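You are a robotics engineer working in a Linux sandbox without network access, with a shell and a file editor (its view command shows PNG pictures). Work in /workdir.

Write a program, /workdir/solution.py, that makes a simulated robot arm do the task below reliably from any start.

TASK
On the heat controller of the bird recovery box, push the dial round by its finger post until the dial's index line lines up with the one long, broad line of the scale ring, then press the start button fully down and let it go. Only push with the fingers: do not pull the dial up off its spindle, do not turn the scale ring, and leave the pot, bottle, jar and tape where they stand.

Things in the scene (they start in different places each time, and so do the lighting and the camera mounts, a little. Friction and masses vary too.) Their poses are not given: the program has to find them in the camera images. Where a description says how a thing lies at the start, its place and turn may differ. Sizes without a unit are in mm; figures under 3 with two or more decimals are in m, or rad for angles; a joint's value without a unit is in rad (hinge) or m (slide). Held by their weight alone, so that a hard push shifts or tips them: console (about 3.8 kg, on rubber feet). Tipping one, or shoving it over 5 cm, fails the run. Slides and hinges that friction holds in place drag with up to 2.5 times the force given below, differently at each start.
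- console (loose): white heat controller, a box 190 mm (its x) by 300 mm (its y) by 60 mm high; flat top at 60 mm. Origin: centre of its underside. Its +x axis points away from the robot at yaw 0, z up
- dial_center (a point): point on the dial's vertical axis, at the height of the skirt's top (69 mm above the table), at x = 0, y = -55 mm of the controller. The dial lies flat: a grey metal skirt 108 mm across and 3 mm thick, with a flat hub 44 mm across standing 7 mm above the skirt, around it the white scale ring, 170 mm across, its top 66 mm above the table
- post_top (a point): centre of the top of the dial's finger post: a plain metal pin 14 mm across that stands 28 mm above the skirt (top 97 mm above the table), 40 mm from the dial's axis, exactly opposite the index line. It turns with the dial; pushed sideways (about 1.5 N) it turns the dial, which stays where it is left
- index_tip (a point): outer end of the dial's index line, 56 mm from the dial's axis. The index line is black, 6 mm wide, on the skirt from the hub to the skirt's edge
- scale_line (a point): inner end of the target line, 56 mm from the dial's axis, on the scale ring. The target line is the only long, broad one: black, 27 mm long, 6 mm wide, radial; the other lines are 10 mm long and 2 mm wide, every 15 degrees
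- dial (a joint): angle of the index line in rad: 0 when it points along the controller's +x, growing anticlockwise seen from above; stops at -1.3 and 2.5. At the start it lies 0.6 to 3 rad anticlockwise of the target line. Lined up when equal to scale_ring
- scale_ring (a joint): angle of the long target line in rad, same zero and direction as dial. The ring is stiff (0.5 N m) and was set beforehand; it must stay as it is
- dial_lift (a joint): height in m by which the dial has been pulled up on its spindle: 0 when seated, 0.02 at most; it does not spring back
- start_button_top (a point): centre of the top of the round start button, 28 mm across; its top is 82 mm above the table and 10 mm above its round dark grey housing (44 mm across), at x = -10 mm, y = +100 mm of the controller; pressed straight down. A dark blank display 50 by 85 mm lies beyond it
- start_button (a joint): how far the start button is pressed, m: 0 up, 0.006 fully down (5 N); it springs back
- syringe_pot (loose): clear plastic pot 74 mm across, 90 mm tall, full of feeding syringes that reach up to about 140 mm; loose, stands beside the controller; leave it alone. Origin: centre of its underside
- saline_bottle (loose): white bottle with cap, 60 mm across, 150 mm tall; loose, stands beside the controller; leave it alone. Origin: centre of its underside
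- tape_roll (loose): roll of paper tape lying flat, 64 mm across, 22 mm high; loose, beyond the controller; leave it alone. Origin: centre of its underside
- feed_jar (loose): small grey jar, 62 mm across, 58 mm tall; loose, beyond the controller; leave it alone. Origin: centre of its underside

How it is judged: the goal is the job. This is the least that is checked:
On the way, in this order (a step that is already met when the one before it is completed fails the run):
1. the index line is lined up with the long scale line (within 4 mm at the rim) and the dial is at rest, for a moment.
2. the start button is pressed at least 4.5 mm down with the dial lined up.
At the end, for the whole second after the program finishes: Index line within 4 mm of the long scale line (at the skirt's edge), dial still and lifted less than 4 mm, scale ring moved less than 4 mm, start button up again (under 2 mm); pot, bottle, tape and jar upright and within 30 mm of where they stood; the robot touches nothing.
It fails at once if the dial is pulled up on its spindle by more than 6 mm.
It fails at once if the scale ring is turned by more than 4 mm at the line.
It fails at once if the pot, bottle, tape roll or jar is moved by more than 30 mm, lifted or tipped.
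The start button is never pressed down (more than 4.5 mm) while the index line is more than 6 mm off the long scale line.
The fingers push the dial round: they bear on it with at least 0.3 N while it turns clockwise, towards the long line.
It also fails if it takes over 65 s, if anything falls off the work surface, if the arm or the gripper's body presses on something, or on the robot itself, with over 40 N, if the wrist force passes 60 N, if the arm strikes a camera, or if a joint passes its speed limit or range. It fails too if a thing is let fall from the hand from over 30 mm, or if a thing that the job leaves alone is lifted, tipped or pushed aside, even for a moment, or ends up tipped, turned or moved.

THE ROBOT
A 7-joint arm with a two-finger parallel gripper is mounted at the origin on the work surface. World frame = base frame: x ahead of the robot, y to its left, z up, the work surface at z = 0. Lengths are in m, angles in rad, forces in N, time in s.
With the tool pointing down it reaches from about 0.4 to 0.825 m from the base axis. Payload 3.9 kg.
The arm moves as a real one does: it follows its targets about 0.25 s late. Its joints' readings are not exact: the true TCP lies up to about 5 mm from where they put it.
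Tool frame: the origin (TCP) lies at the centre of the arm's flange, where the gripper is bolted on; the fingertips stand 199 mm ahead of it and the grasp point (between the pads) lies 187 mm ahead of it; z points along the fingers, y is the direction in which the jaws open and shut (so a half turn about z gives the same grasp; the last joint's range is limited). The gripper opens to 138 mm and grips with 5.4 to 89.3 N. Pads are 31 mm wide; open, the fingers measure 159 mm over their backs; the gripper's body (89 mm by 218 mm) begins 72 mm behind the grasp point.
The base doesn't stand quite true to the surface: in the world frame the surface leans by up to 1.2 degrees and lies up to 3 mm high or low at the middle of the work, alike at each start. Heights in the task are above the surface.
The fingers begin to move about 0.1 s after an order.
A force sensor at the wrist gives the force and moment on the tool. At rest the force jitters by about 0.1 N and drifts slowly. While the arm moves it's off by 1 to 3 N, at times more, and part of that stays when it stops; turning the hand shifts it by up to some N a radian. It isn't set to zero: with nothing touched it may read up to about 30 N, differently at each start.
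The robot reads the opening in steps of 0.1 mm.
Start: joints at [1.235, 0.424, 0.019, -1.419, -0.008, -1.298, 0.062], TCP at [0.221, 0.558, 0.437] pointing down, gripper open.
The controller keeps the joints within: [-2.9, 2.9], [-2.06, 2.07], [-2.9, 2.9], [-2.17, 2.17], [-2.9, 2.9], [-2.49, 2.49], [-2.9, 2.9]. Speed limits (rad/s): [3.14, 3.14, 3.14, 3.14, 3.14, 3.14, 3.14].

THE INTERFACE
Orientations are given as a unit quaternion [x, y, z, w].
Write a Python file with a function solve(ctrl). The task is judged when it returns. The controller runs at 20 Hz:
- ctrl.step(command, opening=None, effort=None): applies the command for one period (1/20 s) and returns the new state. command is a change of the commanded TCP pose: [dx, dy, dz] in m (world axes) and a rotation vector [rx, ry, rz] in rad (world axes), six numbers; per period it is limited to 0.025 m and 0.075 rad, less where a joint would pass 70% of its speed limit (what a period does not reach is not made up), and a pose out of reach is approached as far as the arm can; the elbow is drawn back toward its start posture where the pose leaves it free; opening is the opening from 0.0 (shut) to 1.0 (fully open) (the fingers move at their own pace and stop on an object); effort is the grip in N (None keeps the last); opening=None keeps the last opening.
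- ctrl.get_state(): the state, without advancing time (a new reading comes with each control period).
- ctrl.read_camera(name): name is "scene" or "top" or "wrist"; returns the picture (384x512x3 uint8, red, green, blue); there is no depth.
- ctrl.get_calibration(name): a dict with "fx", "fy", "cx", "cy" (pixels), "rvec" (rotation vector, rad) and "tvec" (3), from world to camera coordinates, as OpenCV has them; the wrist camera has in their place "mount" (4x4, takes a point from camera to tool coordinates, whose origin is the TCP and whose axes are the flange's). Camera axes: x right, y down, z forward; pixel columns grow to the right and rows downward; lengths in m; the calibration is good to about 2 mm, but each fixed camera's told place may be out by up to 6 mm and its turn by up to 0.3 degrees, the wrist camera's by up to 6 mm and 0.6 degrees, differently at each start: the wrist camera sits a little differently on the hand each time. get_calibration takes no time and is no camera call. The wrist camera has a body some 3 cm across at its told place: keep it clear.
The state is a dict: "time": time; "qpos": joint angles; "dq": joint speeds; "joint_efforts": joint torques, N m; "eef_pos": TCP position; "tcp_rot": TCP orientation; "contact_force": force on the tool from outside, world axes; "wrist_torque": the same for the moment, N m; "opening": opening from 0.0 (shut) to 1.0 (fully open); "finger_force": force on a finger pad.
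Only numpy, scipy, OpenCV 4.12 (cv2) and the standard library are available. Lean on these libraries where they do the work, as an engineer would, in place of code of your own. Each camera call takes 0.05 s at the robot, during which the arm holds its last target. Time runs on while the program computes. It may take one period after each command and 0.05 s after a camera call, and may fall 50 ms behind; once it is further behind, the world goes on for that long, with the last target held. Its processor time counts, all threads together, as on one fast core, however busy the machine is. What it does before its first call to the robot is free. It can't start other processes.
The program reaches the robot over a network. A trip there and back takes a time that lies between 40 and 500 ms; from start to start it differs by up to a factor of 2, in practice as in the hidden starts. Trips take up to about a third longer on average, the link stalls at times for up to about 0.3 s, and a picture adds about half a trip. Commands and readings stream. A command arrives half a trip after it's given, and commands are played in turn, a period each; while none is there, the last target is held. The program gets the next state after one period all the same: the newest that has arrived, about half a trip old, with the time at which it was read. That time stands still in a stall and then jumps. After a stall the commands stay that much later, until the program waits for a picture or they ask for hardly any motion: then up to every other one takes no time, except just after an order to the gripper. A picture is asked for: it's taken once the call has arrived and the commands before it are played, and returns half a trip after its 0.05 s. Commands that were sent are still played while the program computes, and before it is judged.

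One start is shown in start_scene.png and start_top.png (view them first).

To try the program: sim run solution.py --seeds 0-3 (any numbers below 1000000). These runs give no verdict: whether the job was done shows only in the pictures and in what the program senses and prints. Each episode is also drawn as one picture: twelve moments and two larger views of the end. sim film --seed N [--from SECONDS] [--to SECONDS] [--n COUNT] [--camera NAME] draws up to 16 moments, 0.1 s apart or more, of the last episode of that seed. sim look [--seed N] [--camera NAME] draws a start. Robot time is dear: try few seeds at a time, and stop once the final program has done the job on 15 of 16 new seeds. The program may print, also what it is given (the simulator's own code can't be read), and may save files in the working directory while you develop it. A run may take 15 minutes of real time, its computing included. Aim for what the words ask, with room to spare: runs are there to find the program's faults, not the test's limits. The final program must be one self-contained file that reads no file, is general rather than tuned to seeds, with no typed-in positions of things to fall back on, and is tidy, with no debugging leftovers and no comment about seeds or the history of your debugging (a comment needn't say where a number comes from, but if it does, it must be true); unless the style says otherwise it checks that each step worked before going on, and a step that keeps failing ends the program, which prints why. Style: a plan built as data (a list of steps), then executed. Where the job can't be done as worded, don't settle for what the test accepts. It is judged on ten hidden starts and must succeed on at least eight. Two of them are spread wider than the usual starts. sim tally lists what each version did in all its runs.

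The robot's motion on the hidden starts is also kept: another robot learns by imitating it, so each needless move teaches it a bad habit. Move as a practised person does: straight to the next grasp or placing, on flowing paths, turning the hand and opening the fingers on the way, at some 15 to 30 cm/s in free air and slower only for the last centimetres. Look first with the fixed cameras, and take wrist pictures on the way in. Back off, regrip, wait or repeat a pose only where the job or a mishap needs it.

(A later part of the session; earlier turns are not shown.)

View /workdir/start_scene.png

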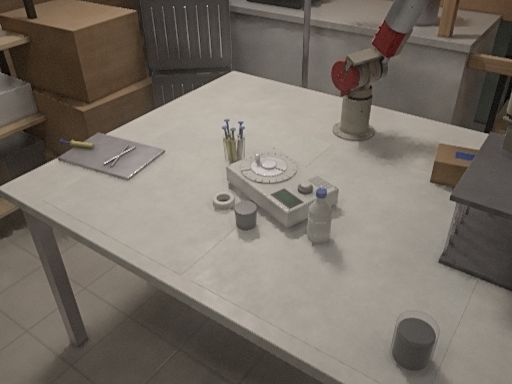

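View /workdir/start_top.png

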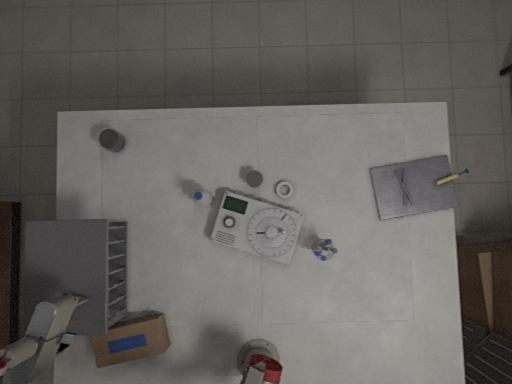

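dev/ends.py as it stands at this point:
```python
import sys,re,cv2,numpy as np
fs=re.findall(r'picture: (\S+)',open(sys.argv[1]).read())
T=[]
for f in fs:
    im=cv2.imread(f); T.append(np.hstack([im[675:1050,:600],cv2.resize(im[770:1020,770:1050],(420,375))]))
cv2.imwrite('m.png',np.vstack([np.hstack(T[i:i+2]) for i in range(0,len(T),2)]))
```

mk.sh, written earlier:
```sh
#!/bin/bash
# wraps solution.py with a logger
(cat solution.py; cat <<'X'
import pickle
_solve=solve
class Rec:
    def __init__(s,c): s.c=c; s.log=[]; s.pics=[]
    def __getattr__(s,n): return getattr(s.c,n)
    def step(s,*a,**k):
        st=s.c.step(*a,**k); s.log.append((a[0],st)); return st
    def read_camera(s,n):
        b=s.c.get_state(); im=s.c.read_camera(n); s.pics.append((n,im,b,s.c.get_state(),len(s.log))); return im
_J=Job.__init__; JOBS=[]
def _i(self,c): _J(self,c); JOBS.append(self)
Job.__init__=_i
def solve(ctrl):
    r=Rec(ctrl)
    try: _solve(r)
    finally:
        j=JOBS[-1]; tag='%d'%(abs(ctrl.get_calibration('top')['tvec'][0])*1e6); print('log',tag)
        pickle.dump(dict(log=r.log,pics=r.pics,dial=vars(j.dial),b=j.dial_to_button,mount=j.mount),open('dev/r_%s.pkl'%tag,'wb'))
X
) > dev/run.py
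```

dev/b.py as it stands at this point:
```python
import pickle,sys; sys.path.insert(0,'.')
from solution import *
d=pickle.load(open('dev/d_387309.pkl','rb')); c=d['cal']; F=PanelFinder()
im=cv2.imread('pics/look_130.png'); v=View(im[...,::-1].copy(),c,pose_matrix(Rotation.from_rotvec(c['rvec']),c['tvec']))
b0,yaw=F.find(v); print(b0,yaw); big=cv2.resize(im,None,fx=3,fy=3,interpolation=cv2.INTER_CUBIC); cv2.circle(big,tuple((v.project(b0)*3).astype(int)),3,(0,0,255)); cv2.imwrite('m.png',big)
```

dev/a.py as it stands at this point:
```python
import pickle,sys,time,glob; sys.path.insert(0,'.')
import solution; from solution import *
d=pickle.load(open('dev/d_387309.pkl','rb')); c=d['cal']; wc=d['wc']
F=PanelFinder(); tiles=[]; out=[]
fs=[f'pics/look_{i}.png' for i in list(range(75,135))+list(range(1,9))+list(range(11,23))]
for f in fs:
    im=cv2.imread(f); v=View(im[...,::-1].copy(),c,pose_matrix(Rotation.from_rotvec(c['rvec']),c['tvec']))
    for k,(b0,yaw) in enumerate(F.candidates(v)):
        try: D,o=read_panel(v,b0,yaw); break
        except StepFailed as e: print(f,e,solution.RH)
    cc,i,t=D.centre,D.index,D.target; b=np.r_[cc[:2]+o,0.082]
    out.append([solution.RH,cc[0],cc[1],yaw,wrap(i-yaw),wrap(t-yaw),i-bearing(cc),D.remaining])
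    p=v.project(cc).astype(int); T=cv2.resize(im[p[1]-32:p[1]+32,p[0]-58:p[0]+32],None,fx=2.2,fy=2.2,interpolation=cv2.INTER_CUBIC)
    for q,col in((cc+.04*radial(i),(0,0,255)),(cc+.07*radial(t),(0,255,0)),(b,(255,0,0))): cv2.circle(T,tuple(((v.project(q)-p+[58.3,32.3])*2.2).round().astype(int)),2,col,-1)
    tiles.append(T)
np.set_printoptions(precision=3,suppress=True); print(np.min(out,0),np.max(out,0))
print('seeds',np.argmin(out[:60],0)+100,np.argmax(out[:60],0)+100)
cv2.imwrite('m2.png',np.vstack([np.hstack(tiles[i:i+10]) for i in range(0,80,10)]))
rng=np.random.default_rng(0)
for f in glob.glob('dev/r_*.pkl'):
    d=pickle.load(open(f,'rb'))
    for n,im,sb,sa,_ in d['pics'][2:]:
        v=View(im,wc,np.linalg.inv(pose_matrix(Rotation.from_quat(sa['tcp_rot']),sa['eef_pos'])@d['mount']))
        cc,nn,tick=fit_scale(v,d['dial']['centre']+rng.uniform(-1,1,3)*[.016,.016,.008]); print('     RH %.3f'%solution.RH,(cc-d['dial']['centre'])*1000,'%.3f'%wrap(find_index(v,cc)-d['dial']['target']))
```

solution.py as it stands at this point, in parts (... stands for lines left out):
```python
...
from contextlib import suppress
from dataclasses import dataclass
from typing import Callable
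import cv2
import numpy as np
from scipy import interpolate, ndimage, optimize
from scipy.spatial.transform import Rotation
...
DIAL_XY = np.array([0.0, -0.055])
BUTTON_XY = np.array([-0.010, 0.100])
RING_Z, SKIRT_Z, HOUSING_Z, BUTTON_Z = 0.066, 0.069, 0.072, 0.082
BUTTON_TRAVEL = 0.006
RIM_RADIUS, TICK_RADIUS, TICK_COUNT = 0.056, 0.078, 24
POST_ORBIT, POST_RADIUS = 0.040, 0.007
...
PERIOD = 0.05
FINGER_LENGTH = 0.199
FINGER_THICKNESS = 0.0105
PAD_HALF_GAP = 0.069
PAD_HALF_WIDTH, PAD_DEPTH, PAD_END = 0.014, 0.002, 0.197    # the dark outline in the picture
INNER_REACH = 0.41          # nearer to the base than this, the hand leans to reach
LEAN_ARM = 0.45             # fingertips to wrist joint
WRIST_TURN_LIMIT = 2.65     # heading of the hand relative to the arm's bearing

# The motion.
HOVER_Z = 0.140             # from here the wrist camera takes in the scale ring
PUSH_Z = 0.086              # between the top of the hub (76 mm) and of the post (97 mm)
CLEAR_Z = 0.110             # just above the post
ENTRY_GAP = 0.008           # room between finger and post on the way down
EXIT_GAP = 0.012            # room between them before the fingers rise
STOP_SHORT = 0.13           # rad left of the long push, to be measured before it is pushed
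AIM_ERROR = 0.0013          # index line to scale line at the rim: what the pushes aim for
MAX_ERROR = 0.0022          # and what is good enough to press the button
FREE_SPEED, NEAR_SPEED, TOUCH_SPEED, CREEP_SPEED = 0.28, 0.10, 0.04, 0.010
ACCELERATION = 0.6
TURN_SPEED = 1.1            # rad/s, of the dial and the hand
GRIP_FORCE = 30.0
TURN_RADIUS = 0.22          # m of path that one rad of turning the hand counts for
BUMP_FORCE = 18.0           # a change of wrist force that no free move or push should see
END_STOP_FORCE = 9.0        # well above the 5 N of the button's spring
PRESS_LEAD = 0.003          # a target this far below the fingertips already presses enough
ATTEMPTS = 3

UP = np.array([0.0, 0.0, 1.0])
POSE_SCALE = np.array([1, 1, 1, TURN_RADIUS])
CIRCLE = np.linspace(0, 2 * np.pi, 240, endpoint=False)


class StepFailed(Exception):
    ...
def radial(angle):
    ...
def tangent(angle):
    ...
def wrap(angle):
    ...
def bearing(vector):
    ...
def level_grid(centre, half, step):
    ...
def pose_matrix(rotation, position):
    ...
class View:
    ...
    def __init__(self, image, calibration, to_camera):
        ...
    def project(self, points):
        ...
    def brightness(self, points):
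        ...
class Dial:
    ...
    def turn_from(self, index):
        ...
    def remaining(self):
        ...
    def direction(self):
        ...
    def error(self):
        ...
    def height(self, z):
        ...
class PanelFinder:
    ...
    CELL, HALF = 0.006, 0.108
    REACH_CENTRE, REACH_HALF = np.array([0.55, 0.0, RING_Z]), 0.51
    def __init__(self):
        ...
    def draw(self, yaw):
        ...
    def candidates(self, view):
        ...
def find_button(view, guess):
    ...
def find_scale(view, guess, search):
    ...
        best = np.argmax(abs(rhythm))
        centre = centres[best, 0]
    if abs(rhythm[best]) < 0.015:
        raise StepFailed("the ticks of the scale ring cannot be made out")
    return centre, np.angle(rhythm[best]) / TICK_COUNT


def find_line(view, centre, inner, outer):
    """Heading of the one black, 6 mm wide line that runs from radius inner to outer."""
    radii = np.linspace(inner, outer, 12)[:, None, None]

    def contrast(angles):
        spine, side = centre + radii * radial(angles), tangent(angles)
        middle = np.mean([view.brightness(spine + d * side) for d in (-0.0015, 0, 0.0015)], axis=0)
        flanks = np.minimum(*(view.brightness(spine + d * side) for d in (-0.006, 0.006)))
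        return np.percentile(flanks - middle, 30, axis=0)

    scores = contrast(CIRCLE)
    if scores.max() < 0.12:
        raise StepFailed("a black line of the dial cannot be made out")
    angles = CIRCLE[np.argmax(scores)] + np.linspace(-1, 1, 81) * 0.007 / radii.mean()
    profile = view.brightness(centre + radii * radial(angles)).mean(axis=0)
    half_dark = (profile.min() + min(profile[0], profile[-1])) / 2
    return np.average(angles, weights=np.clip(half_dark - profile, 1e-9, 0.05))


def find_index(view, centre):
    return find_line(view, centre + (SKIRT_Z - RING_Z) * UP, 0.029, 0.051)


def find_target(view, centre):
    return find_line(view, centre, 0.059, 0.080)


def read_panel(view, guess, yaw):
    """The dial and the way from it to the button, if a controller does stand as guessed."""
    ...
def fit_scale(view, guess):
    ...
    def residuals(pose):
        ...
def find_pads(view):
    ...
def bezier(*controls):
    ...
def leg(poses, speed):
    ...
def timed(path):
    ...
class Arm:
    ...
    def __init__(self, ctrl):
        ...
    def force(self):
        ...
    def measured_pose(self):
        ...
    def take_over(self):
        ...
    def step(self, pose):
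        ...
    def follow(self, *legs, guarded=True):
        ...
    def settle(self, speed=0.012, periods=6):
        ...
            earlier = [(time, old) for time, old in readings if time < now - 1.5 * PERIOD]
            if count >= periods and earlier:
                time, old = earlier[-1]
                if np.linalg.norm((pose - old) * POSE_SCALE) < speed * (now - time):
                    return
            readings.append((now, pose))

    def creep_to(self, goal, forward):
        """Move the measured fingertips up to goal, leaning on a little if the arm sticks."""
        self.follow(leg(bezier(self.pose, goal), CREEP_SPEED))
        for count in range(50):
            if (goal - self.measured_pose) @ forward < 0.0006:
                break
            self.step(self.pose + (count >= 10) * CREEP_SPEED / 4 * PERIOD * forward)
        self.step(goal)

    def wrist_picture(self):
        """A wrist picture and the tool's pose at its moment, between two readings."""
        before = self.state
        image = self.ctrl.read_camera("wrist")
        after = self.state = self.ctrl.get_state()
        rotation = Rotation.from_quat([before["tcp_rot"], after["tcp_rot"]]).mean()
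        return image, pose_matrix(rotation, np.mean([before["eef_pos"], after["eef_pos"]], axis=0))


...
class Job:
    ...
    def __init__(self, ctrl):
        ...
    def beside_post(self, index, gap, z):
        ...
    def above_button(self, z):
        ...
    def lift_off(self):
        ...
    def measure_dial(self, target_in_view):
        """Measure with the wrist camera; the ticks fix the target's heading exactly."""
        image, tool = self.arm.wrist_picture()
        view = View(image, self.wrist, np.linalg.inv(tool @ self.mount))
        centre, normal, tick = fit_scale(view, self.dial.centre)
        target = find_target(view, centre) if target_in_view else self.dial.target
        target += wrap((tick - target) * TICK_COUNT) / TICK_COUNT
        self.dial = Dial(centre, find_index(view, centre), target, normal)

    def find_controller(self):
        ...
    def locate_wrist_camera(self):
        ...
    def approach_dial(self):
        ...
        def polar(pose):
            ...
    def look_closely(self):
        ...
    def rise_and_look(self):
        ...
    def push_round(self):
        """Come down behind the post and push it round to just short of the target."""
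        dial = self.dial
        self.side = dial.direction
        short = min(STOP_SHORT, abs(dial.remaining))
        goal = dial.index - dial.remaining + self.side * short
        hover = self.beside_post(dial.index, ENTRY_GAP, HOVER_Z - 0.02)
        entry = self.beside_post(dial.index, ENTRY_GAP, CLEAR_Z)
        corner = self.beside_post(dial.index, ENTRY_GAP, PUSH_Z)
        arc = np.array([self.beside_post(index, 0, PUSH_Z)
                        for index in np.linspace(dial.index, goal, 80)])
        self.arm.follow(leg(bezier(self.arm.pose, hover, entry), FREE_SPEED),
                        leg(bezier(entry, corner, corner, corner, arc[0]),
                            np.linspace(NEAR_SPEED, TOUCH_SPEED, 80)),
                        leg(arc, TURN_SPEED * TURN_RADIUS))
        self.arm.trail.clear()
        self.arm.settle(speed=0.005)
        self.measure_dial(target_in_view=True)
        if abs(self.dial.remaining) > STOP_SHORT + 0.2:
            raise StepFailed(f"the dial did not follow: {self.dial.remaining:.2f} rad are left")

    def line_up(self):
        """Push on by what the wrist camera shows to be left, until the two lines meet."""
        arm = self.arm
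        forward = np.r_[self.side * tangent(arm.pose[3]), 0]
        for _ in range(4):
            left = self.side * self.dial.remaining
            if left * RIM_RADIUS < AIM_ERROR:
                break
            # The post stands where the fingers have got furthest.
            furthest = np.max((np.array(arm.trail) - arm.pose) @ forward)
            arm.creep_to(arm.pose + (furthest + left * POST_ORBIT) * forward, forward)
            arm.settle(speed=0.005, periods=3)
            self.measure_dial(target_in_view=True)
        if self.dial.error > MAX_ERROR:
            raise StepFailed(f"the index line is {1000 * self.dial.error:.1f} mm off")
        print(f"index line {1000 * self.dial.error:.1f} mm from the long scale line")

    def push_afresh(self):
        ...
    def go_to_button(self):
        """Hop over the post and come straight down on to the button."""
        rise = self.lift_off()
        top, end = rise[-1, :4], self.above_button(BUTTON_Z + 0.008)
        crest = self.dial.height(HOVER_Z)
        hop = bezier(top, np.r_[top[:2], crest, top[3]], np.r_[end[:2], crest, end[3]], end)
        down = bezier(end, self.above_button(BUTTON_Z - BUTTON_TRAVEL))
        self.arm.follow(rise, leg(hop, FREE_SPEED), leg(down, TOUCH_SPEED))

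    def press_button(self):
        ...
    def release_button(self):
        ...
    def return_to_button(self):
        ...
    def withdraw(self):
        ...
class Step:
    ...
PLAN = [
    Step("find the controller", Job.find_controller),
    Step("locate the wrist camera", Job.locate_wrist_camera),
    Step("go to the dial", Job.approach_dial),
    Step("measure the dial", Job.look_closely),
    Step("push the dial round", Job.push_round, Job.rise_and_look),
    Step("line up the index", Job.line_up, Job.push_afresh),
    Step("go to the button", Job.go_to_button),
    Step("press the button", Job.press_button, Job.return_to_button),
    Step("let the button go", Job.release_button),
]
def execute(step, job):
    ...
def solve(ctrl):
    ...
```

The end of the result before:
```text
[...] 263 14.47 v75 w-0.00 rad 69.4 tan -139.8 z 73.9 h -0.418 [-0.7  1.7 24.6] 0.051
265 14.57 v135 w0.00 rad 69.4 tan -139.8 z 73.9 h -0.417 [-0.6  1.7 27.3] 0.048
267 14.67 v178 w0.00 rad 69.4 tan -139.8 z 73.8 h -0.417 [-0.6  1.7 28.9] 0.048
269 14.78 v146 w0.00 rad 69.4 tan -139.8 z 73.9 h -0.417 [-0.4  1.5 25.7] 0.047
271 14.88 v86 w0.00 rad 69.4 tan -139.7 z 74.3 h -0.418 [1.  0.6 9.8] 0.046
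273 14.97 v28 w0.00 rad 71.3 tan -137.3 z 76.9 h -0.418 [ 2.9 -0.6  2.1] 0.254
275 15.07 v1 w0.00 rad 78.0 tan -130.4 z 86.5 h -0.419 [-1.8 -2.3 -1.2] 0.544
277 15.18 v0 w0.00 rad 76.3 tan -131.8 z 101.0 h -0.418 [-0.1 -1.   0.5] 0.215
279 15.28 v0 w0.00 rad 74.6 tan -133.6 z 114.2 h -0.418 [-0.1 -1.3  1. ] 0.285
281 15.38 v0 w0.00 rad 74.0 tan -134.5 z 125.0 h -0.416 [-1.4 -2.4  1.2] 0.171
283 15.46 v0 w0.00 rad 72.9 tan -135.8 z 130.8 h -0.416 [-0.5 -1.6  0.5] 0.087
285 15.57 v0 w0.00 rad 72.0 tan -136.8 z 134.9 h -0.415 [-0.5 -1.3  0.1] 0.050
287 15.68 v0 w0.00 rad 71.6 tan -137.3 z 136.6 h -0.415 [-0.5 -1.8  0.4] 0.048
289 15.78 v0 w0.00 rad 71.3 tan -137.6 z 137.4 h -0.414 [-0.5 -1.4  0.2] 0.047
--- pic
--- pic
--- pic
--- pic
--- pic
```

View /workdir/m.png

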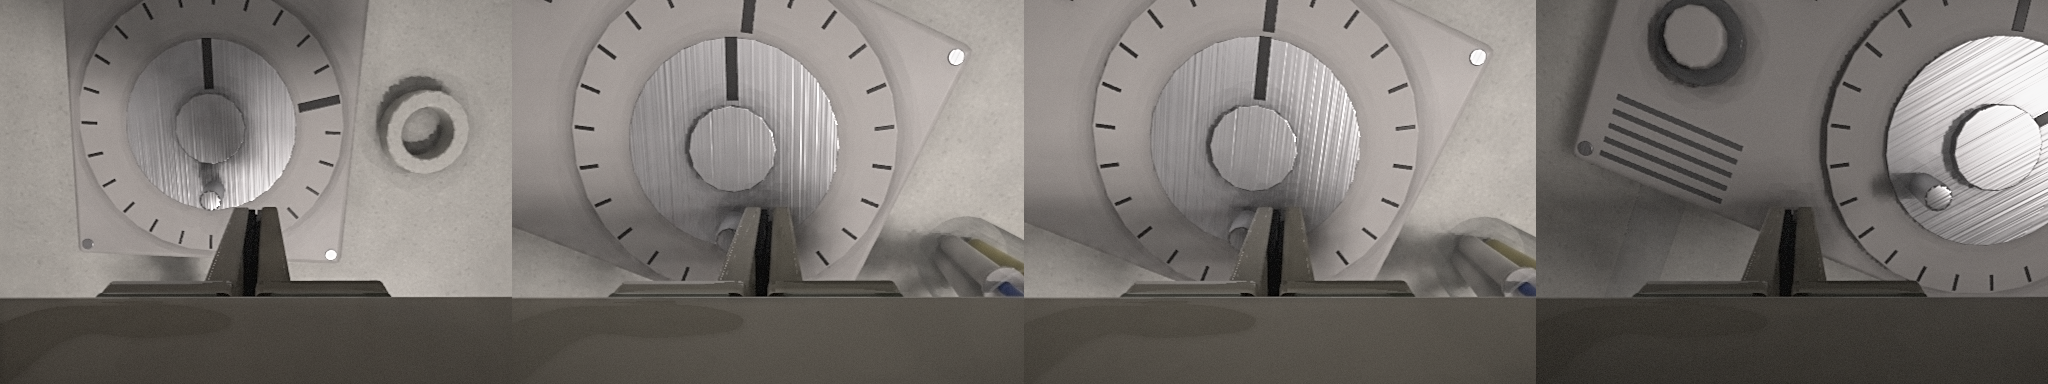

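```bash
cd /workdir; python3 - <<'E'
s=open('solution.py').read()
def rep(a,b,n=1):
    global s
    assert s.count(a)==n,(a,s.count(a)); s=s.replace(a,b)
rep('''def find_line(view, centre, inner, outer):
    """Heading of the one black, 6 mm wide line that runs from radius inner to outer."""''','''def find_line(view, centre, inner, outer, sweep):
    """Heading, within sweep, of the black 6 mm line that runs from radius inner to outer."""''')
rep("scores = contrast(CIRCLE)","scores = contrast(sweep)")
rep("angles = CIRCLE[np.argmax(scores)]","angles = sweep[np.argmax(scores)]")
rep("def find_index(view, centre):","def find_index(view, centre, sweep=CIRCLE):")
rep("def find_target(view, centre):","def find_target(view, centre, sweep=CIRCLE):")
rep("0.029, 0.051)","0.029, 0.051, sweep)")
rep("0.059, 0.080)","0.059, 0.080, sweep)")
rep("        target = find_target(view, centre) if","        # Only look ahead of the hand: the slot between the pads also looks like a black line.\n        sweep = self.arm.pose[3] + np.linspace(-1.5, 1.5, 121)\n        target = find_target(view, centre, sweep) if")
rep("Dial(centre, find_index(view, centre), target, normal)","Dial(centre, find_index(view, centre, sweep), target, normal)")
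rep("STOP_SHORT + 0.2:","NUDGE_LIMIT:")
rep("AIM_ERROR = ","NUDGE_LIMIT = 0.33          # rad: the most that a straight push may be asked to turn\nAIM_ERROR = ")
rep("if left * RIM_RADIUS < AIM_ERROR:","if left * RIM_RADIUS < AIM_ERROR or left > NUDGE_LIMIT:")
rep("down = bezier(end, self.above_button(BUTTON_Z - BUTTON_TRAVEL))","down = bezier(end, self.above_button(BUTTON_Z - BUTTON_TRAVEL + 0.002))")
open('solution.py','w').write(s)
E
cat > dev/c.py <<'E'
import pickle,sys,glob; sys.path.insert(0,'.')
src=open('solution.py').read().replace("    if scores.max() < 0.12:","    k=scores.argmax(); SC.append((scores[k],scores[abs(wrap(sweep-sweep[k]))>0.25].max()))\n    if scores.max() < 0.12:")
SC=[]; exec(src)
d=pickle.load(open('dev/d_387309.pkl','rb')); c=d['cal']; wc=d['wc']; F=PanelFinder()
for i in list(range(75,135))+list(range(1,9))+list(range(11,27)):
    v=View(cv2.imread(f'pics/look_{i}.png')[...,::-1].copy(),c,pose_matrix(Rotation.from_rotvec(c['rvec']),c['tvec']))
    for g,y in F.candidates(v):
        with suppress(StepFailed): read_panel(v,g,y); break
S=np.array(SC); print('top: index best min/rival max',S[::2,0].min(),S[::2,1].max(),' target',S[1::2,0].min(),S[1::2,1].max()); SC.clear()
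for f in glob.glob('dev/r_*.pkl'):
    d=pickle.load(open(f,'rb'))
    for k,(n,im,sb,sa,_) in enumerate(d['pics'][2:5]):
        R=Rotation.from_quat(sa['tcp_rot']); v=View(im,wc,np.linalg.inv(pose_matrix(R,sa['eef_pos'])@d['mount'])); sw=bearing(R.apply([1,0,0]))+np.linspace(-1.5,1.5,121)
        cc,_,_=fit_scale(v,d['dial']['centre']); i=find_index(v,cc,sw)
        if k: 
            t=find_target(v,cc,sw)
            if '18536' in f: print(wrap(i-t),SC[-1])
S=np.array(SC); print('wrist',len(S),S[:,0].min(),S[:,1].max(),(S[:,0]-S[:,1]).min())
E
python3 dev/c.py; sim run solution.py --seeds 2013 | grep -v drawn;  sim run solution.py --seeds 3000-3007 | tee dev/f1.txt | grep -v drawn; python3 dev/ends.py dev/f1.txt
```

View /workdir/m.png

```text
top: index best min/rival max 0.30718476 0.1289157  target 0.21903491 0.066285044
0.12839446414378353 (np.float32(0.81221646), np.float32(0.0024626735))
0.013870530420160954 (np.float32(0.8188565), np.float32(0.0004196645))
wrist 80 0.5204371 0.016768124 0.52478766
seed 2013: ran (16.42 s, 0.16 s of it while the program computed)
  peaks (forces smoothed over 0.04 s; joint_speed as a share of its limit): {'wrist_N': 18.07, 'joint_speed': 0.31}
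  printed:
    index line 1.2 mm from the long scale line
    button down on its end stop, with 9 N
    done
1 run
seed 3000: ran (17.75 s, 0.21 s of it while the program computed)
  peaks (forces smoothed over 0.04 s; joint_speed as a share of its limit): {'wrist_N': 20.82, 'joint_speed': 0.38}
  printed:
    index line 0.8 mm from the long scale line
    button down on its end stop, with 10 N
    done
seed 3001: ran (20.75 s, 0.15 s of it while the program computed)
  peaks (forces smoothed over 0.04 s; joint_speed as a share of its limit): {'wrist_N': 19.48, 'joint_speed': 0.34}
  printed:
    line up the index: the index line is 2.5 mm off
    index line 0.3 mm from the long scale line
    button down on its end stop, with 9 N
    done
seed 3002: ran (18.02 s, 0.21 s of it while the program computed)
  peaks (forces smoothed over 0.04 s; joint_speed as a share of its limit): {'wrist_N': 20.01, 'joint_speed': 0.35}
  printed:
    index line 2.2 mm from the long scale line
    button down on its end stop, with 10 N
    done
seed 3003: ran (17.32 s, 0.21 s of it while the program computed)
  peaks (forces smoothed over 0.04 s; joint_speed as a share of its limit): {'wrist_N': 17.91, 'joint_speed': 0.33}
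  printed:
    index line 0.1 mm from the long scale line
    button down on its end stop, with 10 N
    done
seed 3004: ran (17.01 s, 0.17 s of it while the program computed)
  peaks (forces smoothed over 0.04 s; joint_speed as a share of its limit): {'wrist_N': 12.43, 'joint_speed': 0.35}
  printed:
    index line 1.1 mm from the long scale line
    button down on its end stop, with 10 N
    done
seed 3005: ran (16.36 s, 0.21 s of it while the program computed)
  peaks (forces smoothed over 0.04 s; joint_speed as a share of its limit): {'wrist_N': 20.88, 'joint_speed': 0.31}
  printed:
    index line 0.6 mm from the long scale line
    button down on its end stop, with 9 N
    done
seed 3006: ran (16.77 s, 0.15 s of it while the program computed)
  peaks (forces smoothed over 0.04 s; joint_speed as a share of its limit): {'wrist_N': 16.78, 'joint_speed': 0.33}
  printed:
    index line 0.1 mm from the long scale line
    button down on its end stop, with 9 N
    done
seed 3007: ran (15.82 s, 0.15 s of it while the program computed)
  peaks (forces smoothed over 0.04 s; joint_speed as a share of its limit): {'wrist_N': 19.37, 'joint_speed': 0.33}
  printed:
    index line 0.7 mm from the long scale line
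    button down on its end stop, with 10 N
    done
8 run
```

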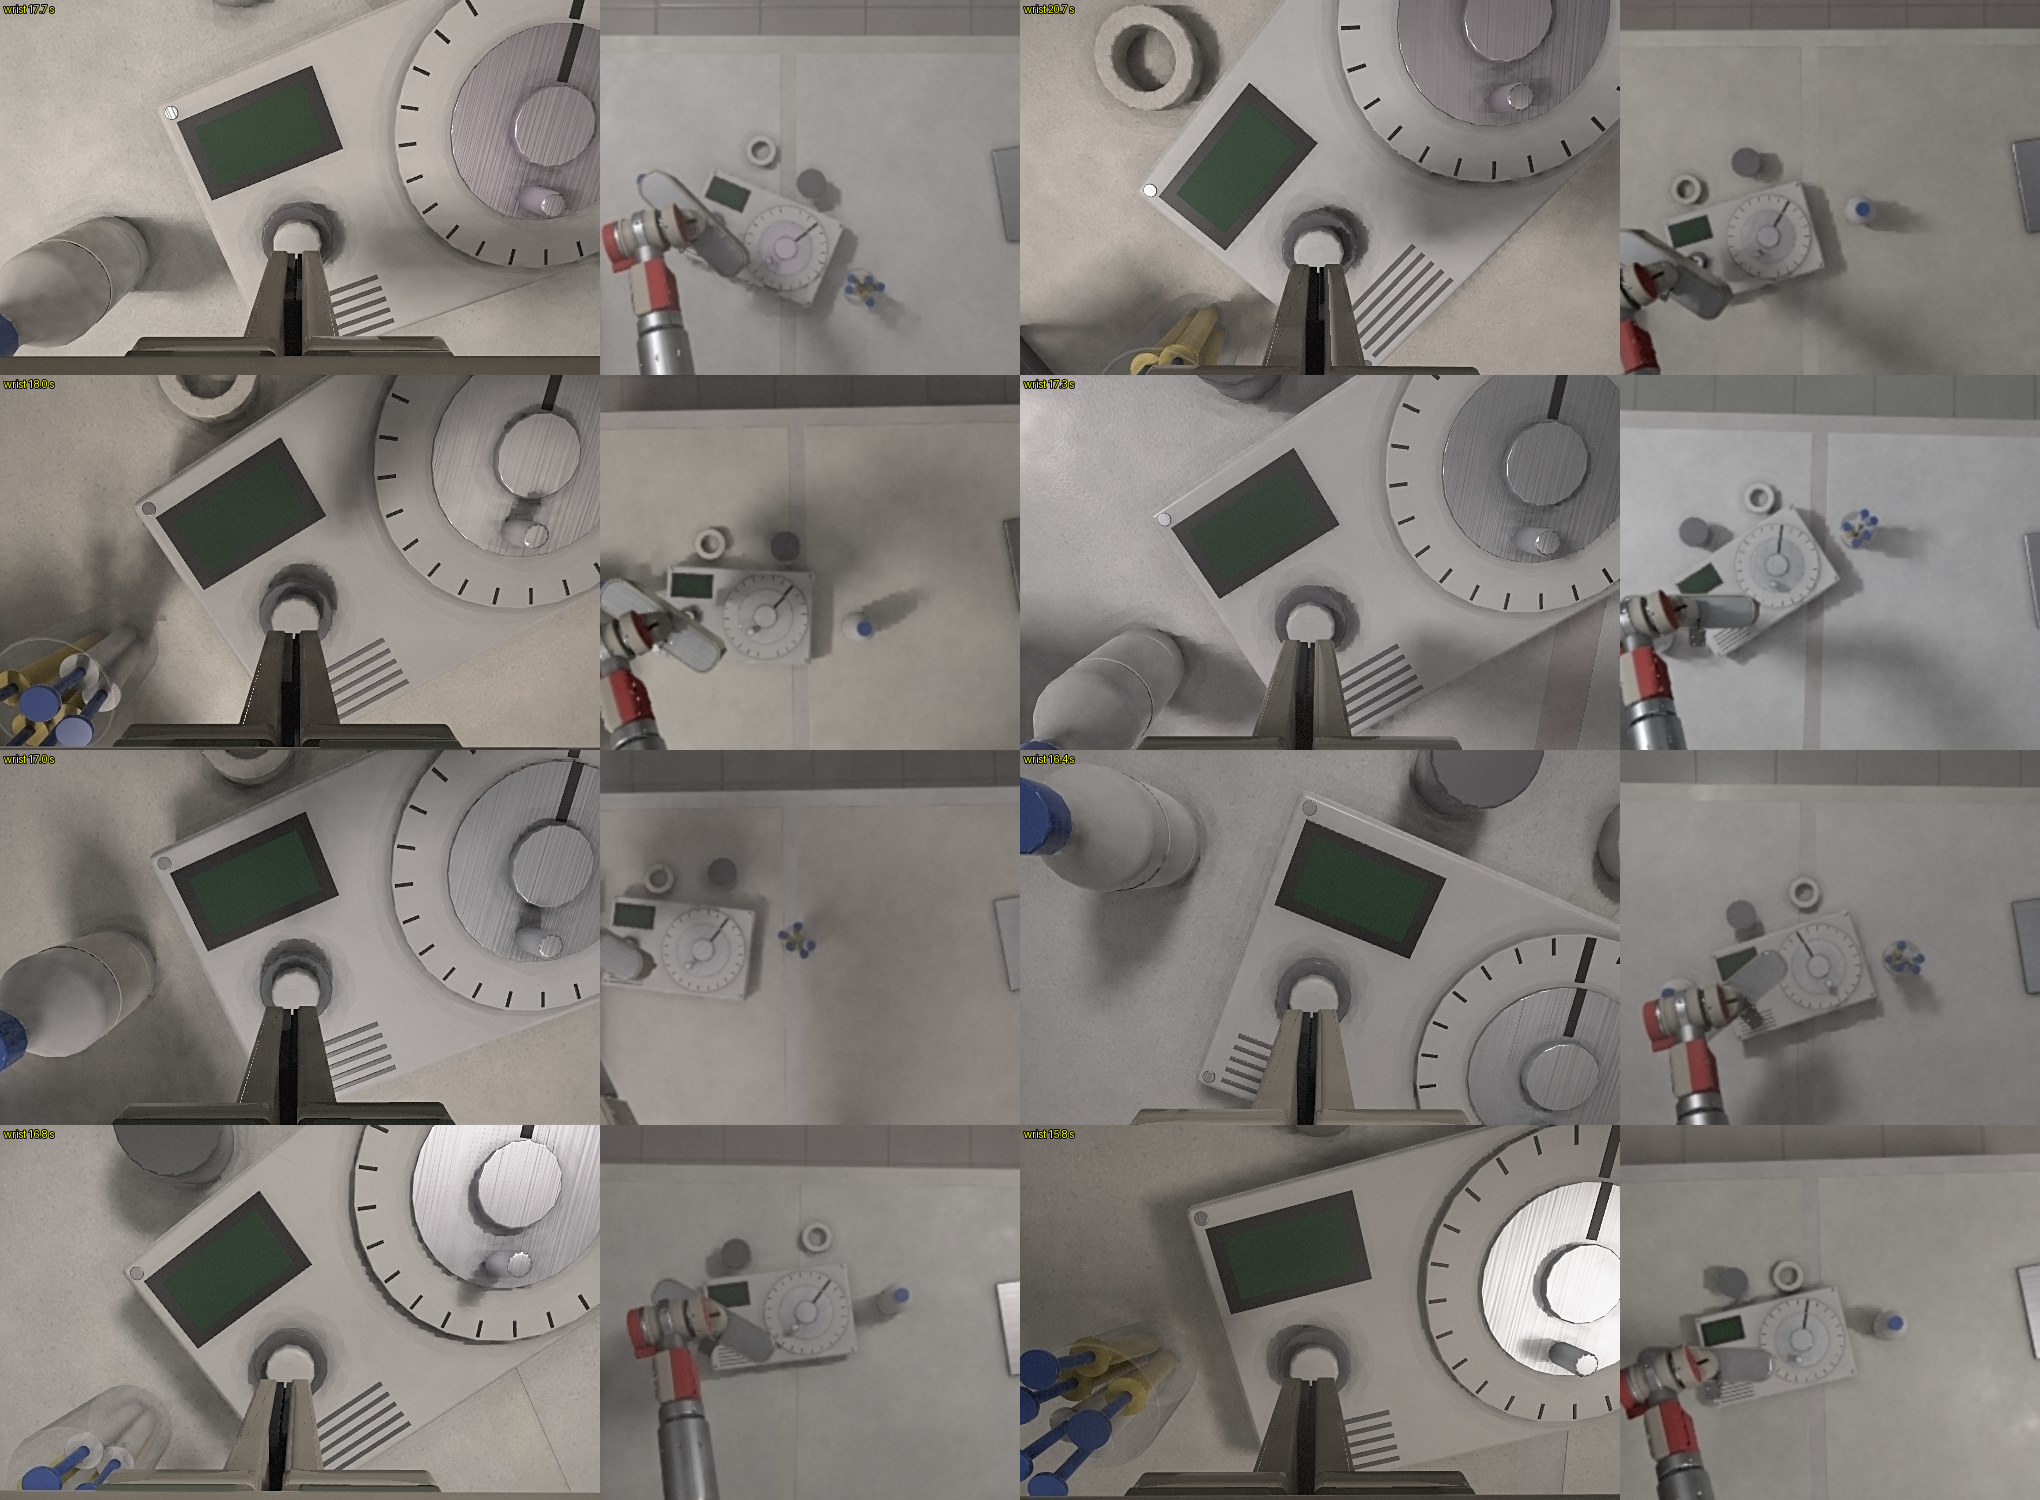

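```bash
cd /workdir; dev/mk.sh; sed -i 's/^ATTEMPTS = 3/ATTEMPTS = 1/; s/^    Step("go to the button".*//; s/^    Step("press the.*//; s/^    Step("let the.*//' dev/run.py; sim run dev/run.py --seeds 3001,3002,2006 | tee dev/last.txt; cat > dev/n.py <<'E'
import pickle,sys; sys.path.insert(0,'.')
from solution import *
np.set_printoptions(precision=1,suppress=True,linewidth=200)
wc=pickle.load(open('dev/d_387309.pkl','rb'))['wc']
for t in sys.argv[1:]:
    d=pickle.load(open(f'dev/r_{t}.pkl','rb')); c=d['dial']['centre']; P={p[4]:p for p in d['pics'][3:]}; n0=min(P); F0=d['pics'][2][3]['contact_force']
    R=Rotation.from_quat(d['log'][n0][1]['tcp_rot']); h=bearing(R.apply([1,0,0])); f=tangent(h); cmd=0; print('==',t)
    for i,(u,s) in enumerate(d['log']+[d['log'][-1]]):
        if i in P:
            _,im,sb,sa,_=P[i]; R=Rotation.from_quat(sa['tcp_rot']); v=View(im,wc,np.linalg.inv(pose_matrix(R,sa['eef_pos'])@d['mount']))
            cc,_,_=fit_scale(v,c); print('  pic left mm at post %.1f'%(40*wrap(find_index(v,cc,h+np.linspace(-1,1,81))-d['dial']['target'])))
        if i>=n0: cmd+=u[:3]@f*1000
        if n0-12<=i<n0+60 and i%2==0:
            R=Rotation.from_quat(s['tcp_rot']); tip=s['eef_pos']+R.apply([0,0,.199])-c
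            print('%.2f cmd %.1f fwd %.1f rad %.1f z %.1f h %.3f F %.1f dq %.2f'%(s['time'],cmd,tip@f*1e3,-tip@radial(h)*1e3,tip[2]*1e3+66,bearing(R.apply([1,0,0]))-h,(s['contact_force']-F0)@f,abs(s['dq']).max()))
E
python3 dev/n.py $(grep -o 'log [0-9]*' dev/last.txt | cut -c5-)
```

```text
seed 3001: ran (12.59 s, 0.22 s of it while the program computed)
  peaks (forces smoothed over 0.04 s; joint_speed as a share of its limit): {'wrist_N': 3.35, 'joint_speed': 0.34}
  printed:
    line up the index: the index line is 2.8 mm off
    giving up: could not line up the index
    log 12104
seed 3002: ran (13.87 s, 0.22 s of it while the program computed)
  peaks (forces smoothed over 0.04 s; joint_speed as a share of its limit): {'wrist_N': 5.15, 'joint_speed': 0.35}
  printed:
    line up the index: the index line is 2.4 mm off
    giving up: could not line up the index
    log 23564
seed 2006: ran (12.47 s, 0.22 s of it while the program computed)
  peaks (forces smoothed over 0.04 s; joint_speed as a share of its limit): {'wrist_N': 4.94, 'joint_speed': 0.34}
  printed:
    index line 0.2 mm from the long scale line
    done
    log 19225
seed 2006 drawn, picture: /workdir/pics/film_51_2006.png
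seed 3001 drawn, picture: /workdir/pics/film_51_3001.png
seed 3002 drawn, picture: /workdir/pics/film_51_3002.png
3 run
== 12104
8.35 cmd 0.0 fwd -19.8 rad 37.7 z 85.4 h 0.010 F -0.4 dq 0.21
8.45 cmd 0.0 fwd -19.2 rad 38.6 z 84.8 h 0.002 F -1.5 dq 0.12
8.56 cmd 0.0 fwd -18.2 rad 39.6 z 84.0 h -0.000 F -1.2 dq 0.10
8.65 cmd 0.0 fwd -17.3 rad 39.9 z 84.4 h -0.000 F -1.1 dq 0.10
8.74 cmd 0.0 fwd -16.8 rad 40.3 z 85.2 h 0.000 F -1.1 dq 0.09
8.86 cmd 0.0 fwd -16.7 rad 40.4 z 85.6 h -0.000 F -1.4 dq 0.09
  pic left mm at post 4.5
9.17 cmd 0.4 fwd -16.7 rad 40.3 z 86.0 h 0.000 F -1.8 dq 0.04
9.23 cmd 1.4 fwd -16.7 rad 40.3 z 86.1 h 0.000 F -1.8 dq 0.03
9.35 cmd 2.4 fwd -16.5 rad 40.2 z 86.1 h 0.000 F -1.8 dq 0.05
9.47 cmd 3.4 fwd -16.1 rad 40.1 z 86.1 h 0.003 F -1.8 dq 0.04
9.56 cmd 4.4 fwd -15.6 rad 40.0 z 86.2 h 0.007 F -1.3 dq 0.06
9.67 cmd 5.4 fwd -14.8 rad 39.8 z 86.2 h 0.005 F -1.4 dq 0.07
9.75 cmd 5.9 fwd -14.0 rad 39.9 z 86.2 h 0.003 F -1.3 dq 0.07
9.86 cmd 5.9 fwd -13.0 rad 39.9 z 86.1 h 0.002 F -1.9 dq 0.07
9.97 cmd 5.9 fwd -12.0 rad 39.8 z 86.1 h 0.001 F -1.6 dq 0.08
10.07 cmd 5.9 fwd -11.2 rad 39.7 z 86.1 h 0.001 F -1.4 dq 0.07
10.15 cmd 5.9 fwd -10.7 rad 39.4 z 86.2 h 0.001 F -1.4 dq 0.06
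10.26 cmd 5.9 fwd -10.4 rad 39.1 z 86.3 h 0.001 F -1.3 dq 0.06
  pic left mm at post -1.9
10.60 cmd 4.8 fwd -10.4 rad 39.2 z 86.3 h 0.000 F -0.9 dq 0.03
10.70 cmd 1.3 fwd -10.4 rad 39.2 z 86.3 h 0.000 F -0.8 dq 0.03
10.80 cmd -3.6 fwd -10.5 rad 39.3 z 86.3 h 0.000 F -0.3 dq 0.04
10.90 cmd -5.9 fwd -11.4 rad 39.7 z 86.2 h 0.000 F 0.7 dq 0.04
11.00 cmd -6.1 fwd -13.7 rad 40.5 z 86.3 h 0.002 F 0.4 dq 0.05
11.09 cmd -6.1 fwd -16.3 rad 40.1 z 88.4 h 0.003 F 1.2 dq 0.09
11.20 cmd -6.1 fwd -20.3 rad 40.5 z 93.8 h 0.003 F 1.1 dq 0.16
== 23564
8.84 cmd 0.0 fwd -20.0 rad 43.3 z 84.4 h 0.000 F -4.2 dq 0.11
8.94 cmd 0.0 fwd -17.8 rad 43.4 z 85.2 h -0.003 F -3.5 dq 0.10
9.03 cmd 0.0 fwd -16.7 rad 42.8 z 86.0 h -0.003 F -3.5 dq 0.10
9.13 cmd 0.0 fwd -16.1 rad 41.5 z 86.9 h 0.002 F -3.4 dq 0.09
9.22 cmd 0.0 fwd -15.6 rad 40.4 z 87.5 h 0.006 F -4.0 dq 0.09
9.33 cmd 0.0 fwd -15.4 rad 40.0 z 87.7 h 0.004 F -3.3 dq 0.09
  pic left mm at post 3.2
9.82 cmd 0.1 fwd -16.9 rad 40.3 z 86.7 h 0.000 F -0.5 dq 0.05
9.93 cmd 0.9 fwd -17.3 rad 40.6 z 86.6 h -0.000 F -0.4 dq 0.03
10.03 cmd 1.9 fwd -17.5 rad 40.7 z 86.5 h -0.000 F -0.2 dq 0.03
10.12 cmd 2.9 fwd -17.4 rad 40.8 z 86.4 h -0.000 F -0.4 dq 0.05
10.23 cmd 3.9 fwd -16.9 rad 40.9 z 86.4 h -0.000 F -0.1 dq 0.06
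10.33 cmd 4.9 fwd -16.3 rad 41.0 z 86.3 h -0.001 F 0.1 dq 0.06
10.44 cmd 5.9 fwd -15.8 rad 41.1 z 86.2 h -0.001 F -1.0 dq 0.06
10.53 cmd 6.3 fwd -15.6 rad 41.2 z 86.1 h -0.001 F -1.9 dq 0.07
10.63 cmd 6.3 fwd -15.5 rad 41.2 z 86.0 h -0.001 F -3.5 dq 0.07
10.73 cmd 6.3 fwd -14.6 rad 41.4 z 85.9 h -0.001 F -3.6 dq 0.07
10.83 cmd 6.3 fwd -13.9 rad 41.4 z 85.9 h -0.001 F -3.1 dq 0.06
10.93 cmd 6.3 fwd -13.4 rad 41.5 z 85.9 h -0.002 F -3.3 dq 0.06
11.03 cmd 6.3 fwd -12.9 rad 41.5 z 86.0 h -0.007 F -3.6 dq 0.12
11.13 cmd 6.3 fwd -12.4 rad 41.5 z 86.1 h -0.006 F -3.5 dq 0.05
11.23 cmd 6.3 fwd -12.0 rad 41.4 z 86.2 h -0.004 F -3.7 dq 0.05
11.33 cmd 6.3 fwd -11.2 rad 41.3 z 86.3 h -0.003 F -3.5 dq 0.05
11.43 cmd 6.3 fwd -10.8 rad 41.1 z 86.6 h -0.002 F -3.6 dq 0.05
11.53 cmd 6.3 fwd -10.7 rad 41.1 z 86.6 h -0.001 F -3.0 dq 0.05
  pic left mm at post -1.7
11.87 cmd 5.2 fwd -10.8 rad 41.0 z 86.7 h -0.001 F -2.2 dq 0.02
11.96 cmd 1.7 fwd -10.8 rad 40.9 z 86.7 h -0.000 F -2.1 dq 0.01
12.06 cmd -3.3 fwd -10.9 rad 40.7 z 86.7 h -0.000 F -1.3 dq 0.02
12.16 cmd -5.5 fwd -11.4 rad 40.1 z 86.9 h -0.000 F -0.3 dq 0.04
12.26 cmd -5.7 fwd -14.3 rad 40.6 z 86.8 h -0.001 F -0.3 dq 0.07
12.35 cmd -5.7 fwd -17.8 rad 40.7 z 87.9 h -0.001 F -0.2 dq 0.08
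12.47 cmd -5.7 fwd -21.7 rad 40.4 z 93.6 h -0.001 F -0.6 dq 0.16
== 19225
8.63 cmd 0.0 fwd -27.7 rad 38.9 z 83.5 h 0.037 F -2.6 dq 0.39
8.74 cmd 0.0 fwd -27.5 rad 39.3 z 83.5 h 0.008 F -2.8 dq 0.22
8.84 cmd 0.0 fwd -25.3 rad 40.1 z 83.7 h -0.002 F -3.4 dq 0.14
8.94 cmd 0.0 fwd -23.1 rad 41.0 z 84.4 h -0.006 F -2.8 dq 0.13
9.03 cmd 0.0 fwd -21.9 rad 41.4 z 85.2 h -0.007 F -2.8 dq 0.12
9.14 cmd 0.0 fwd -21.2 rad 41.5 z 85.7 h -0.008 F -2.7 dq 0.12
  pic left mm at post 9.0
9.54 cmd 0.1 fwd -20.7 rad 41.0 z 86.2 h 0.000 F -3.2 dq 0.16
9.65 cmd 0.9 fwd -20.6 rad 40.9 z 86.3 h -0.003 F -3.2 dq 0.04
9.76 cmd 1.9 fwd -20.5 rad 40.9 z 86.3 h -0.005 F -3.5 dq 0.05
9.86 cmd 2.9 fwd -20.1 rad 40.5 z 86.4 h -0.007 F -3.3 dq 0.07
9.96 cmd 3.9 fwd -19.5 rad 40.7 z 86.3 h -0.007 F -3.2 dq 0.08
10.06 cmd 4.9 fwd -18.5 rad 40.3 z 86.4 h -0.008 F -3.7 dq 0.09
10.16 cmd 5.9 fwd -17.5 rad 40.4 z 86.3 h -0.008 F -3.8 dq 0.09
10.25 cmd 6.8 fwd -16.5 rad 40.1 z 86.4 h -0.008 F -3.2 dq 0.08
10.36 cmd 7.0 fwd -15.5 rad 40.3 z 86.3 h -0.008 F -3.1 dq 0.08
10.46 cmd 7.0 fwd -14.5 rad 40.1 z 86.3 h -0.008 F -3.0 dq 0.08
10.56 cmd 7.0 fwd -13.7 rad 40.2 z 86.3 h -0.009 F -2.8 dq 0.08
10.65 cmd 7.0 fwd -13.0 rad 40.3 z 86.3 h -0.010 F -2.8 dq 0.08
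10.76 cmd 7.0 fwd -12.1 rad 40.4 z 86.2 h -0.012 F -2.5 dq 0.07
10.85 cmd 7.0 fwd -12.0 rad 40.2 z 86.2 h -0.011 F -2.2 dq 0.07
10.95 cmd 7.0 fwd -12.1 rad 39.8 z 86.3 h -0.010 F -1.6 dq 0.07
  pic left mm at post -0.2
```

```bash
cd /workdir; python3 - <<'E'
s=open('solution.py').read()
def rep(a,b,n=1):
    global s
    assert s.count(a)==n,(a,s.count(a)); s=s.replace(a,b)
def between(a,b,new):
    global s
    i=s.index(a); j=s.index(b,i); s=s[:i]+new+s[j:]
between("    def creep_to","    def wrist_picture",'''    def creep_to(self, goal, forward):
        """Move the measured fingertips up to goal: aim short, and lean on if the arm sticks."""
        aim = goal - OVERRUN * forward
        self.follow(leg(bezier(self.pose, aim), CREEP_SPEED))
        lean_step = CREEP_SPEED / 2 * PERIOD
        for count in range(50):
            if (goal - self.measured_pose) @ forward < 0.0006:
                break
            stuck = count >= 6 and (self.trail[-1] - self.trail[-4]) @ forward < 1.5 * lean_step
            self.step(self.pose + stuck * lean_step * forward)
        self.step(aim)

''')
rep("WRIST_TURN_LIMIT = ","OVERRUN = 0.001             # about how far the creeping arm may run past its target\nWRIST_TURN_LIMIT = ")
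rep("AIM_ERROR = 0.0013","AIM_ERROR = 0.0015")
rep("MAX_ERROR = 0.0022","MAX_ERROR = 0.0024")
open('solution.py','w').write(s)
E
dev/mk.sh; sed -i 's/^ATTEMPTS = 3/ATTEMPTS = 1/; s/^    Step("go to the button".*//; s/^    Step("press the.*//; s/^    Step("let the.*//' dev/run.py; sim run dev/run.py --seeds 3001,3002,2006,11 | tee dev/last.txt | grep -v drawn; python3 dev/n.py $(grep -o 'log [0-9]*' dev/last.txt | cut -c5-) | awk 'NR%2==0 || /pic/ || /==/'
```

```text
seed 3001: ran (11.69 s, 0.22 s of it while the program computed)
  peaks (forces smoothed over 0.04 s; joint_speed as a share of its limit): {'wrist_N': 3.35, 'joint_speed': 0.34}
  printed:
    index line 1.1 mm from the long scale line
    done
    log 12104
seed 3002: ran (12.9 s, 0.22 s of it while the program computed)
  peaks (forces smoothed over 0.04 s; joint_speed as a share of its limit): {'wrist_N': 5.15, 'joint_speed': 0.35}
  printed:
    index line 0.0 mm from the long scale line
    done
    log 23564
seed 2006: ran (13.42 s, 0.22 s of it while the program computed)
  peaks (forces smoothed over 0.04 s; joint_speed as a share of its limit): {'wrist_N': 4.94, 'joint_speed': 0.34}
  printed:
    index line 1.0 mm from the long scale line
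    done
    log 19225
seed 11: ran (13.41 s, 0.2 s of it while the program computed)
  peaks (forces smoothed over 0.04 s; joint_speed as a share of its limit): {'wrist_N': 4.78, 'joint_speed': 0.35}
  printed:
    index line 0.7 mm from the long scale line
    done
    log 12661
4 run
== 12104
8.35 cmd 0.0 fwd -19.8 rad 37.7 z 85.5 h 0.010 F -0.4 dq 0.21
8.56 cmd 0.0 fwd -18.1 rad 39.6 z 84.2 h -0.000 F -1.2 dq 0.10
8.74 cmd 0.0 fwd -16.7 rad 40.3 z 85.3 h 0.000 F -1.1 dq 0.09
  pic left mm at post 4.5
9.23 cmd 1.4 fwd -16.6 rad 40.2 z 86.2 h 0.000 F -1.8 dq 0.03
9.47 cmd 3.4 fwd -16.0 rad 40.1 z 86.3 h 0.003 F -1.8 dq 0.04
9.67 cmd 4.9 fwd -14.7 rad 39.8 z 86.3 h 0.005 F -1.4 dq 0.07
9.86 cmd 4.9 fwd -13.0 rad 39.8 z 86.3 h 0.002 F -1.9 dq 0.07
10.07 cmd 4.9 fwd -11.5 rad 39.2 z 86.5 h 0.001 F -1.4 dq 0.07
  pic left mm at post -0.8
10.12 cmd 4.9 fwd -11.4 rad 39.2 z 86.4 h 0.001 F -1.2 dq 0.06
== 23564
8.84 cmd 0.0 fwd -20.0 rad 43.3 z 84.4 h 0.000 F -4.2 dq 0.11
9.03 cmd 0.0 fwd -16.8 rad 42.8 z 85.9 h -0.003 F -3.5 dq 0.10
9.22 cmd 0.0 fwd -15.6 rad 40.4 z 87.5 h 0.006 F -4.0 dq 0.09
  pic left mm at post 3.1
9.93 cmd 0.9 fwd -17.4 rad 40.5 z 86.5 h -0.000 F -0.4 dq 0.03
10.12 cmd 2.9 fwd -17.5 rad 40.8 z 86.4 h -0.000 F -0.4 dq 0.05
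10.33 cmd 4.9 fwd -16.4 rad 41.0 z 86.3 h -0.001 F 0.1 dq 0.06
10.53 cmd 5.3 fwd -15.7 rad 41.2 z 86.1 h -0.001 F -1.9 dq 0.07
10.73 cmd 5.3 fwd -14.8 rad 41.3 z 86.0 h -0.001 F -3.6 dq 0.07
10.93 cmd 5.3 fwd -13.7 rad 41.3 z 86.1 h -0.001 F -3.3 dq 0.06
11.13 cmd 5.3 fwd -12.7 rad 41.2 z 86.4 h -0.001 F -3.7 dq 0.06
11.33 cmd 5.3 fwd -12.5 rad 41.2 z 86.3 h -0.000 F -3.2 dq 0.05
  pic left mm at post 0.2
== 19225
8.74 cmd 0.0 fwd -27.3 rad 39.5 z 83.5 h 0.008 F -2.8 dq 0.22
8.94 cmd 0.0 fwd -23.0 rad 41.2 z 84.4 h -0.006 F -2.8 dq 0.13
9.14 cmd 0.0 fwd -21.1 rad 41.7 z 85.7 h -0.008 F -2.7 dq 0.12
  pic left mm at post 9.0
9.54 cmd 0.1 fwd -20.6 rad 41.2 z 86.2 h 0.000 F -3.2 dq 0.16
9.76 cmd 1.9 fwd -20.4 rad 41.1 z 86.2 h -0.005 F -3.5 dq 0.05
9.96 cmd 3.9 fwd -19.3 rad 40.8 z 86.3 h -0.007 F -3.2 dq 0.08
10.16 cmd 5.8 fwd -17.4 rad 40.5 z 86.3 h -0.008 F -3.8 dq 0.09
10.36 cmd 6.0 fwd -15.4 rad 40.4 z 86.3 h -0.008 F -3.0 dq 0.08
10.56 cmd 6.0 fwd -14.2 rad 40.2 z 86.3 h -0.009 F -2.8 dq 0.08
10.76 cmd 6.0 fwd -13.4 rad 40.4 z 86.2 h -0.011 F -2.6 dq 0.07
10.95 cmd 6.2 fwd -13.1 rad 40.4 z 86.2 h -0.011 F -2.2 dq 0.07
11.15 cmd 7.2 fwd -13.2 rad 40.1 z 86.3 h -0.009 F -1.7 dq 0.06
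11.35 cmd 8.2 fwd -13.2 rad 40.1 z 86.3 h -0.009 F -1.7 dq 0.06
11.56 cmd 9.2 fwd -13.1 rad 40.2 z 86.3 h -0.009 F -2.9 dq 0.06
11.76 cmd 6.0 fwd -11.9 rad 40.2 z 86.3 h -0.009 F -2.9 dq 0.05
  pic left mm at post -0.7
== 12661
9.49 cmd 0.0 fwd -20.9 rad 38.7 z 84.6 h 0.007 F -2.3 dq 0.13
9.69 cmd 0.0 fwd -18.8 rad 39.1 z 85.5 h 0.003 F -2.6 dq 0.12
9.89 cmd 0.0 fwd -18.3 rad 39.2 z 86.4 h 0.002 F -3.0 dq 0.11
  pic left mm at post 6.1
10.21 cmd 0.4 fwd -17.5 rad 39.4 z 86.8 h -0.000 F -2.6 dq 0.05
10.40 cmd 2.4 fwd -17.3 rad 39.4 z 86.8 h -0.000 F -2.5 dq 0.06
10.61 cmd 4.3 fwd -16.6 rad 39.5 z 86.8 h 0.001 F -2.7 dq 0.09
10.80 cmd 4.6 fwd -15.1 rad 39.6 z 86.8 h 0.005 F -3.0 dq 0.09
11.01 cmd 4.6 fwd -13.8 rad 39.5 z 86.8 h 0.006 F -3.0 dq 0.09
11.19 cmd 4.8 fwd -13.5 rad 39.2 z 86.9 h 0.004 F -2.9 dq 0.08
11.39 cmd 5.8 fwd -13.4 rad 39.1 z 86.9 h 0.003 F -2.9 dq 0.07
11.61 cmd 6.8 fwd -12.9 rad 39.0 z 86.9 h 0.002 F -2.8 dq 0.07
11.81 cmd 4.6 fwd -11.9 rad 38.9 z 86.9 h 0.002 F -2.6 dq 0.07
  pic left mm at post -0.5
11.86 cmd 4.6 fwd -11.7 rad 38.9 z 86.9 h 0.002 F -2.6 dq 0.07
```

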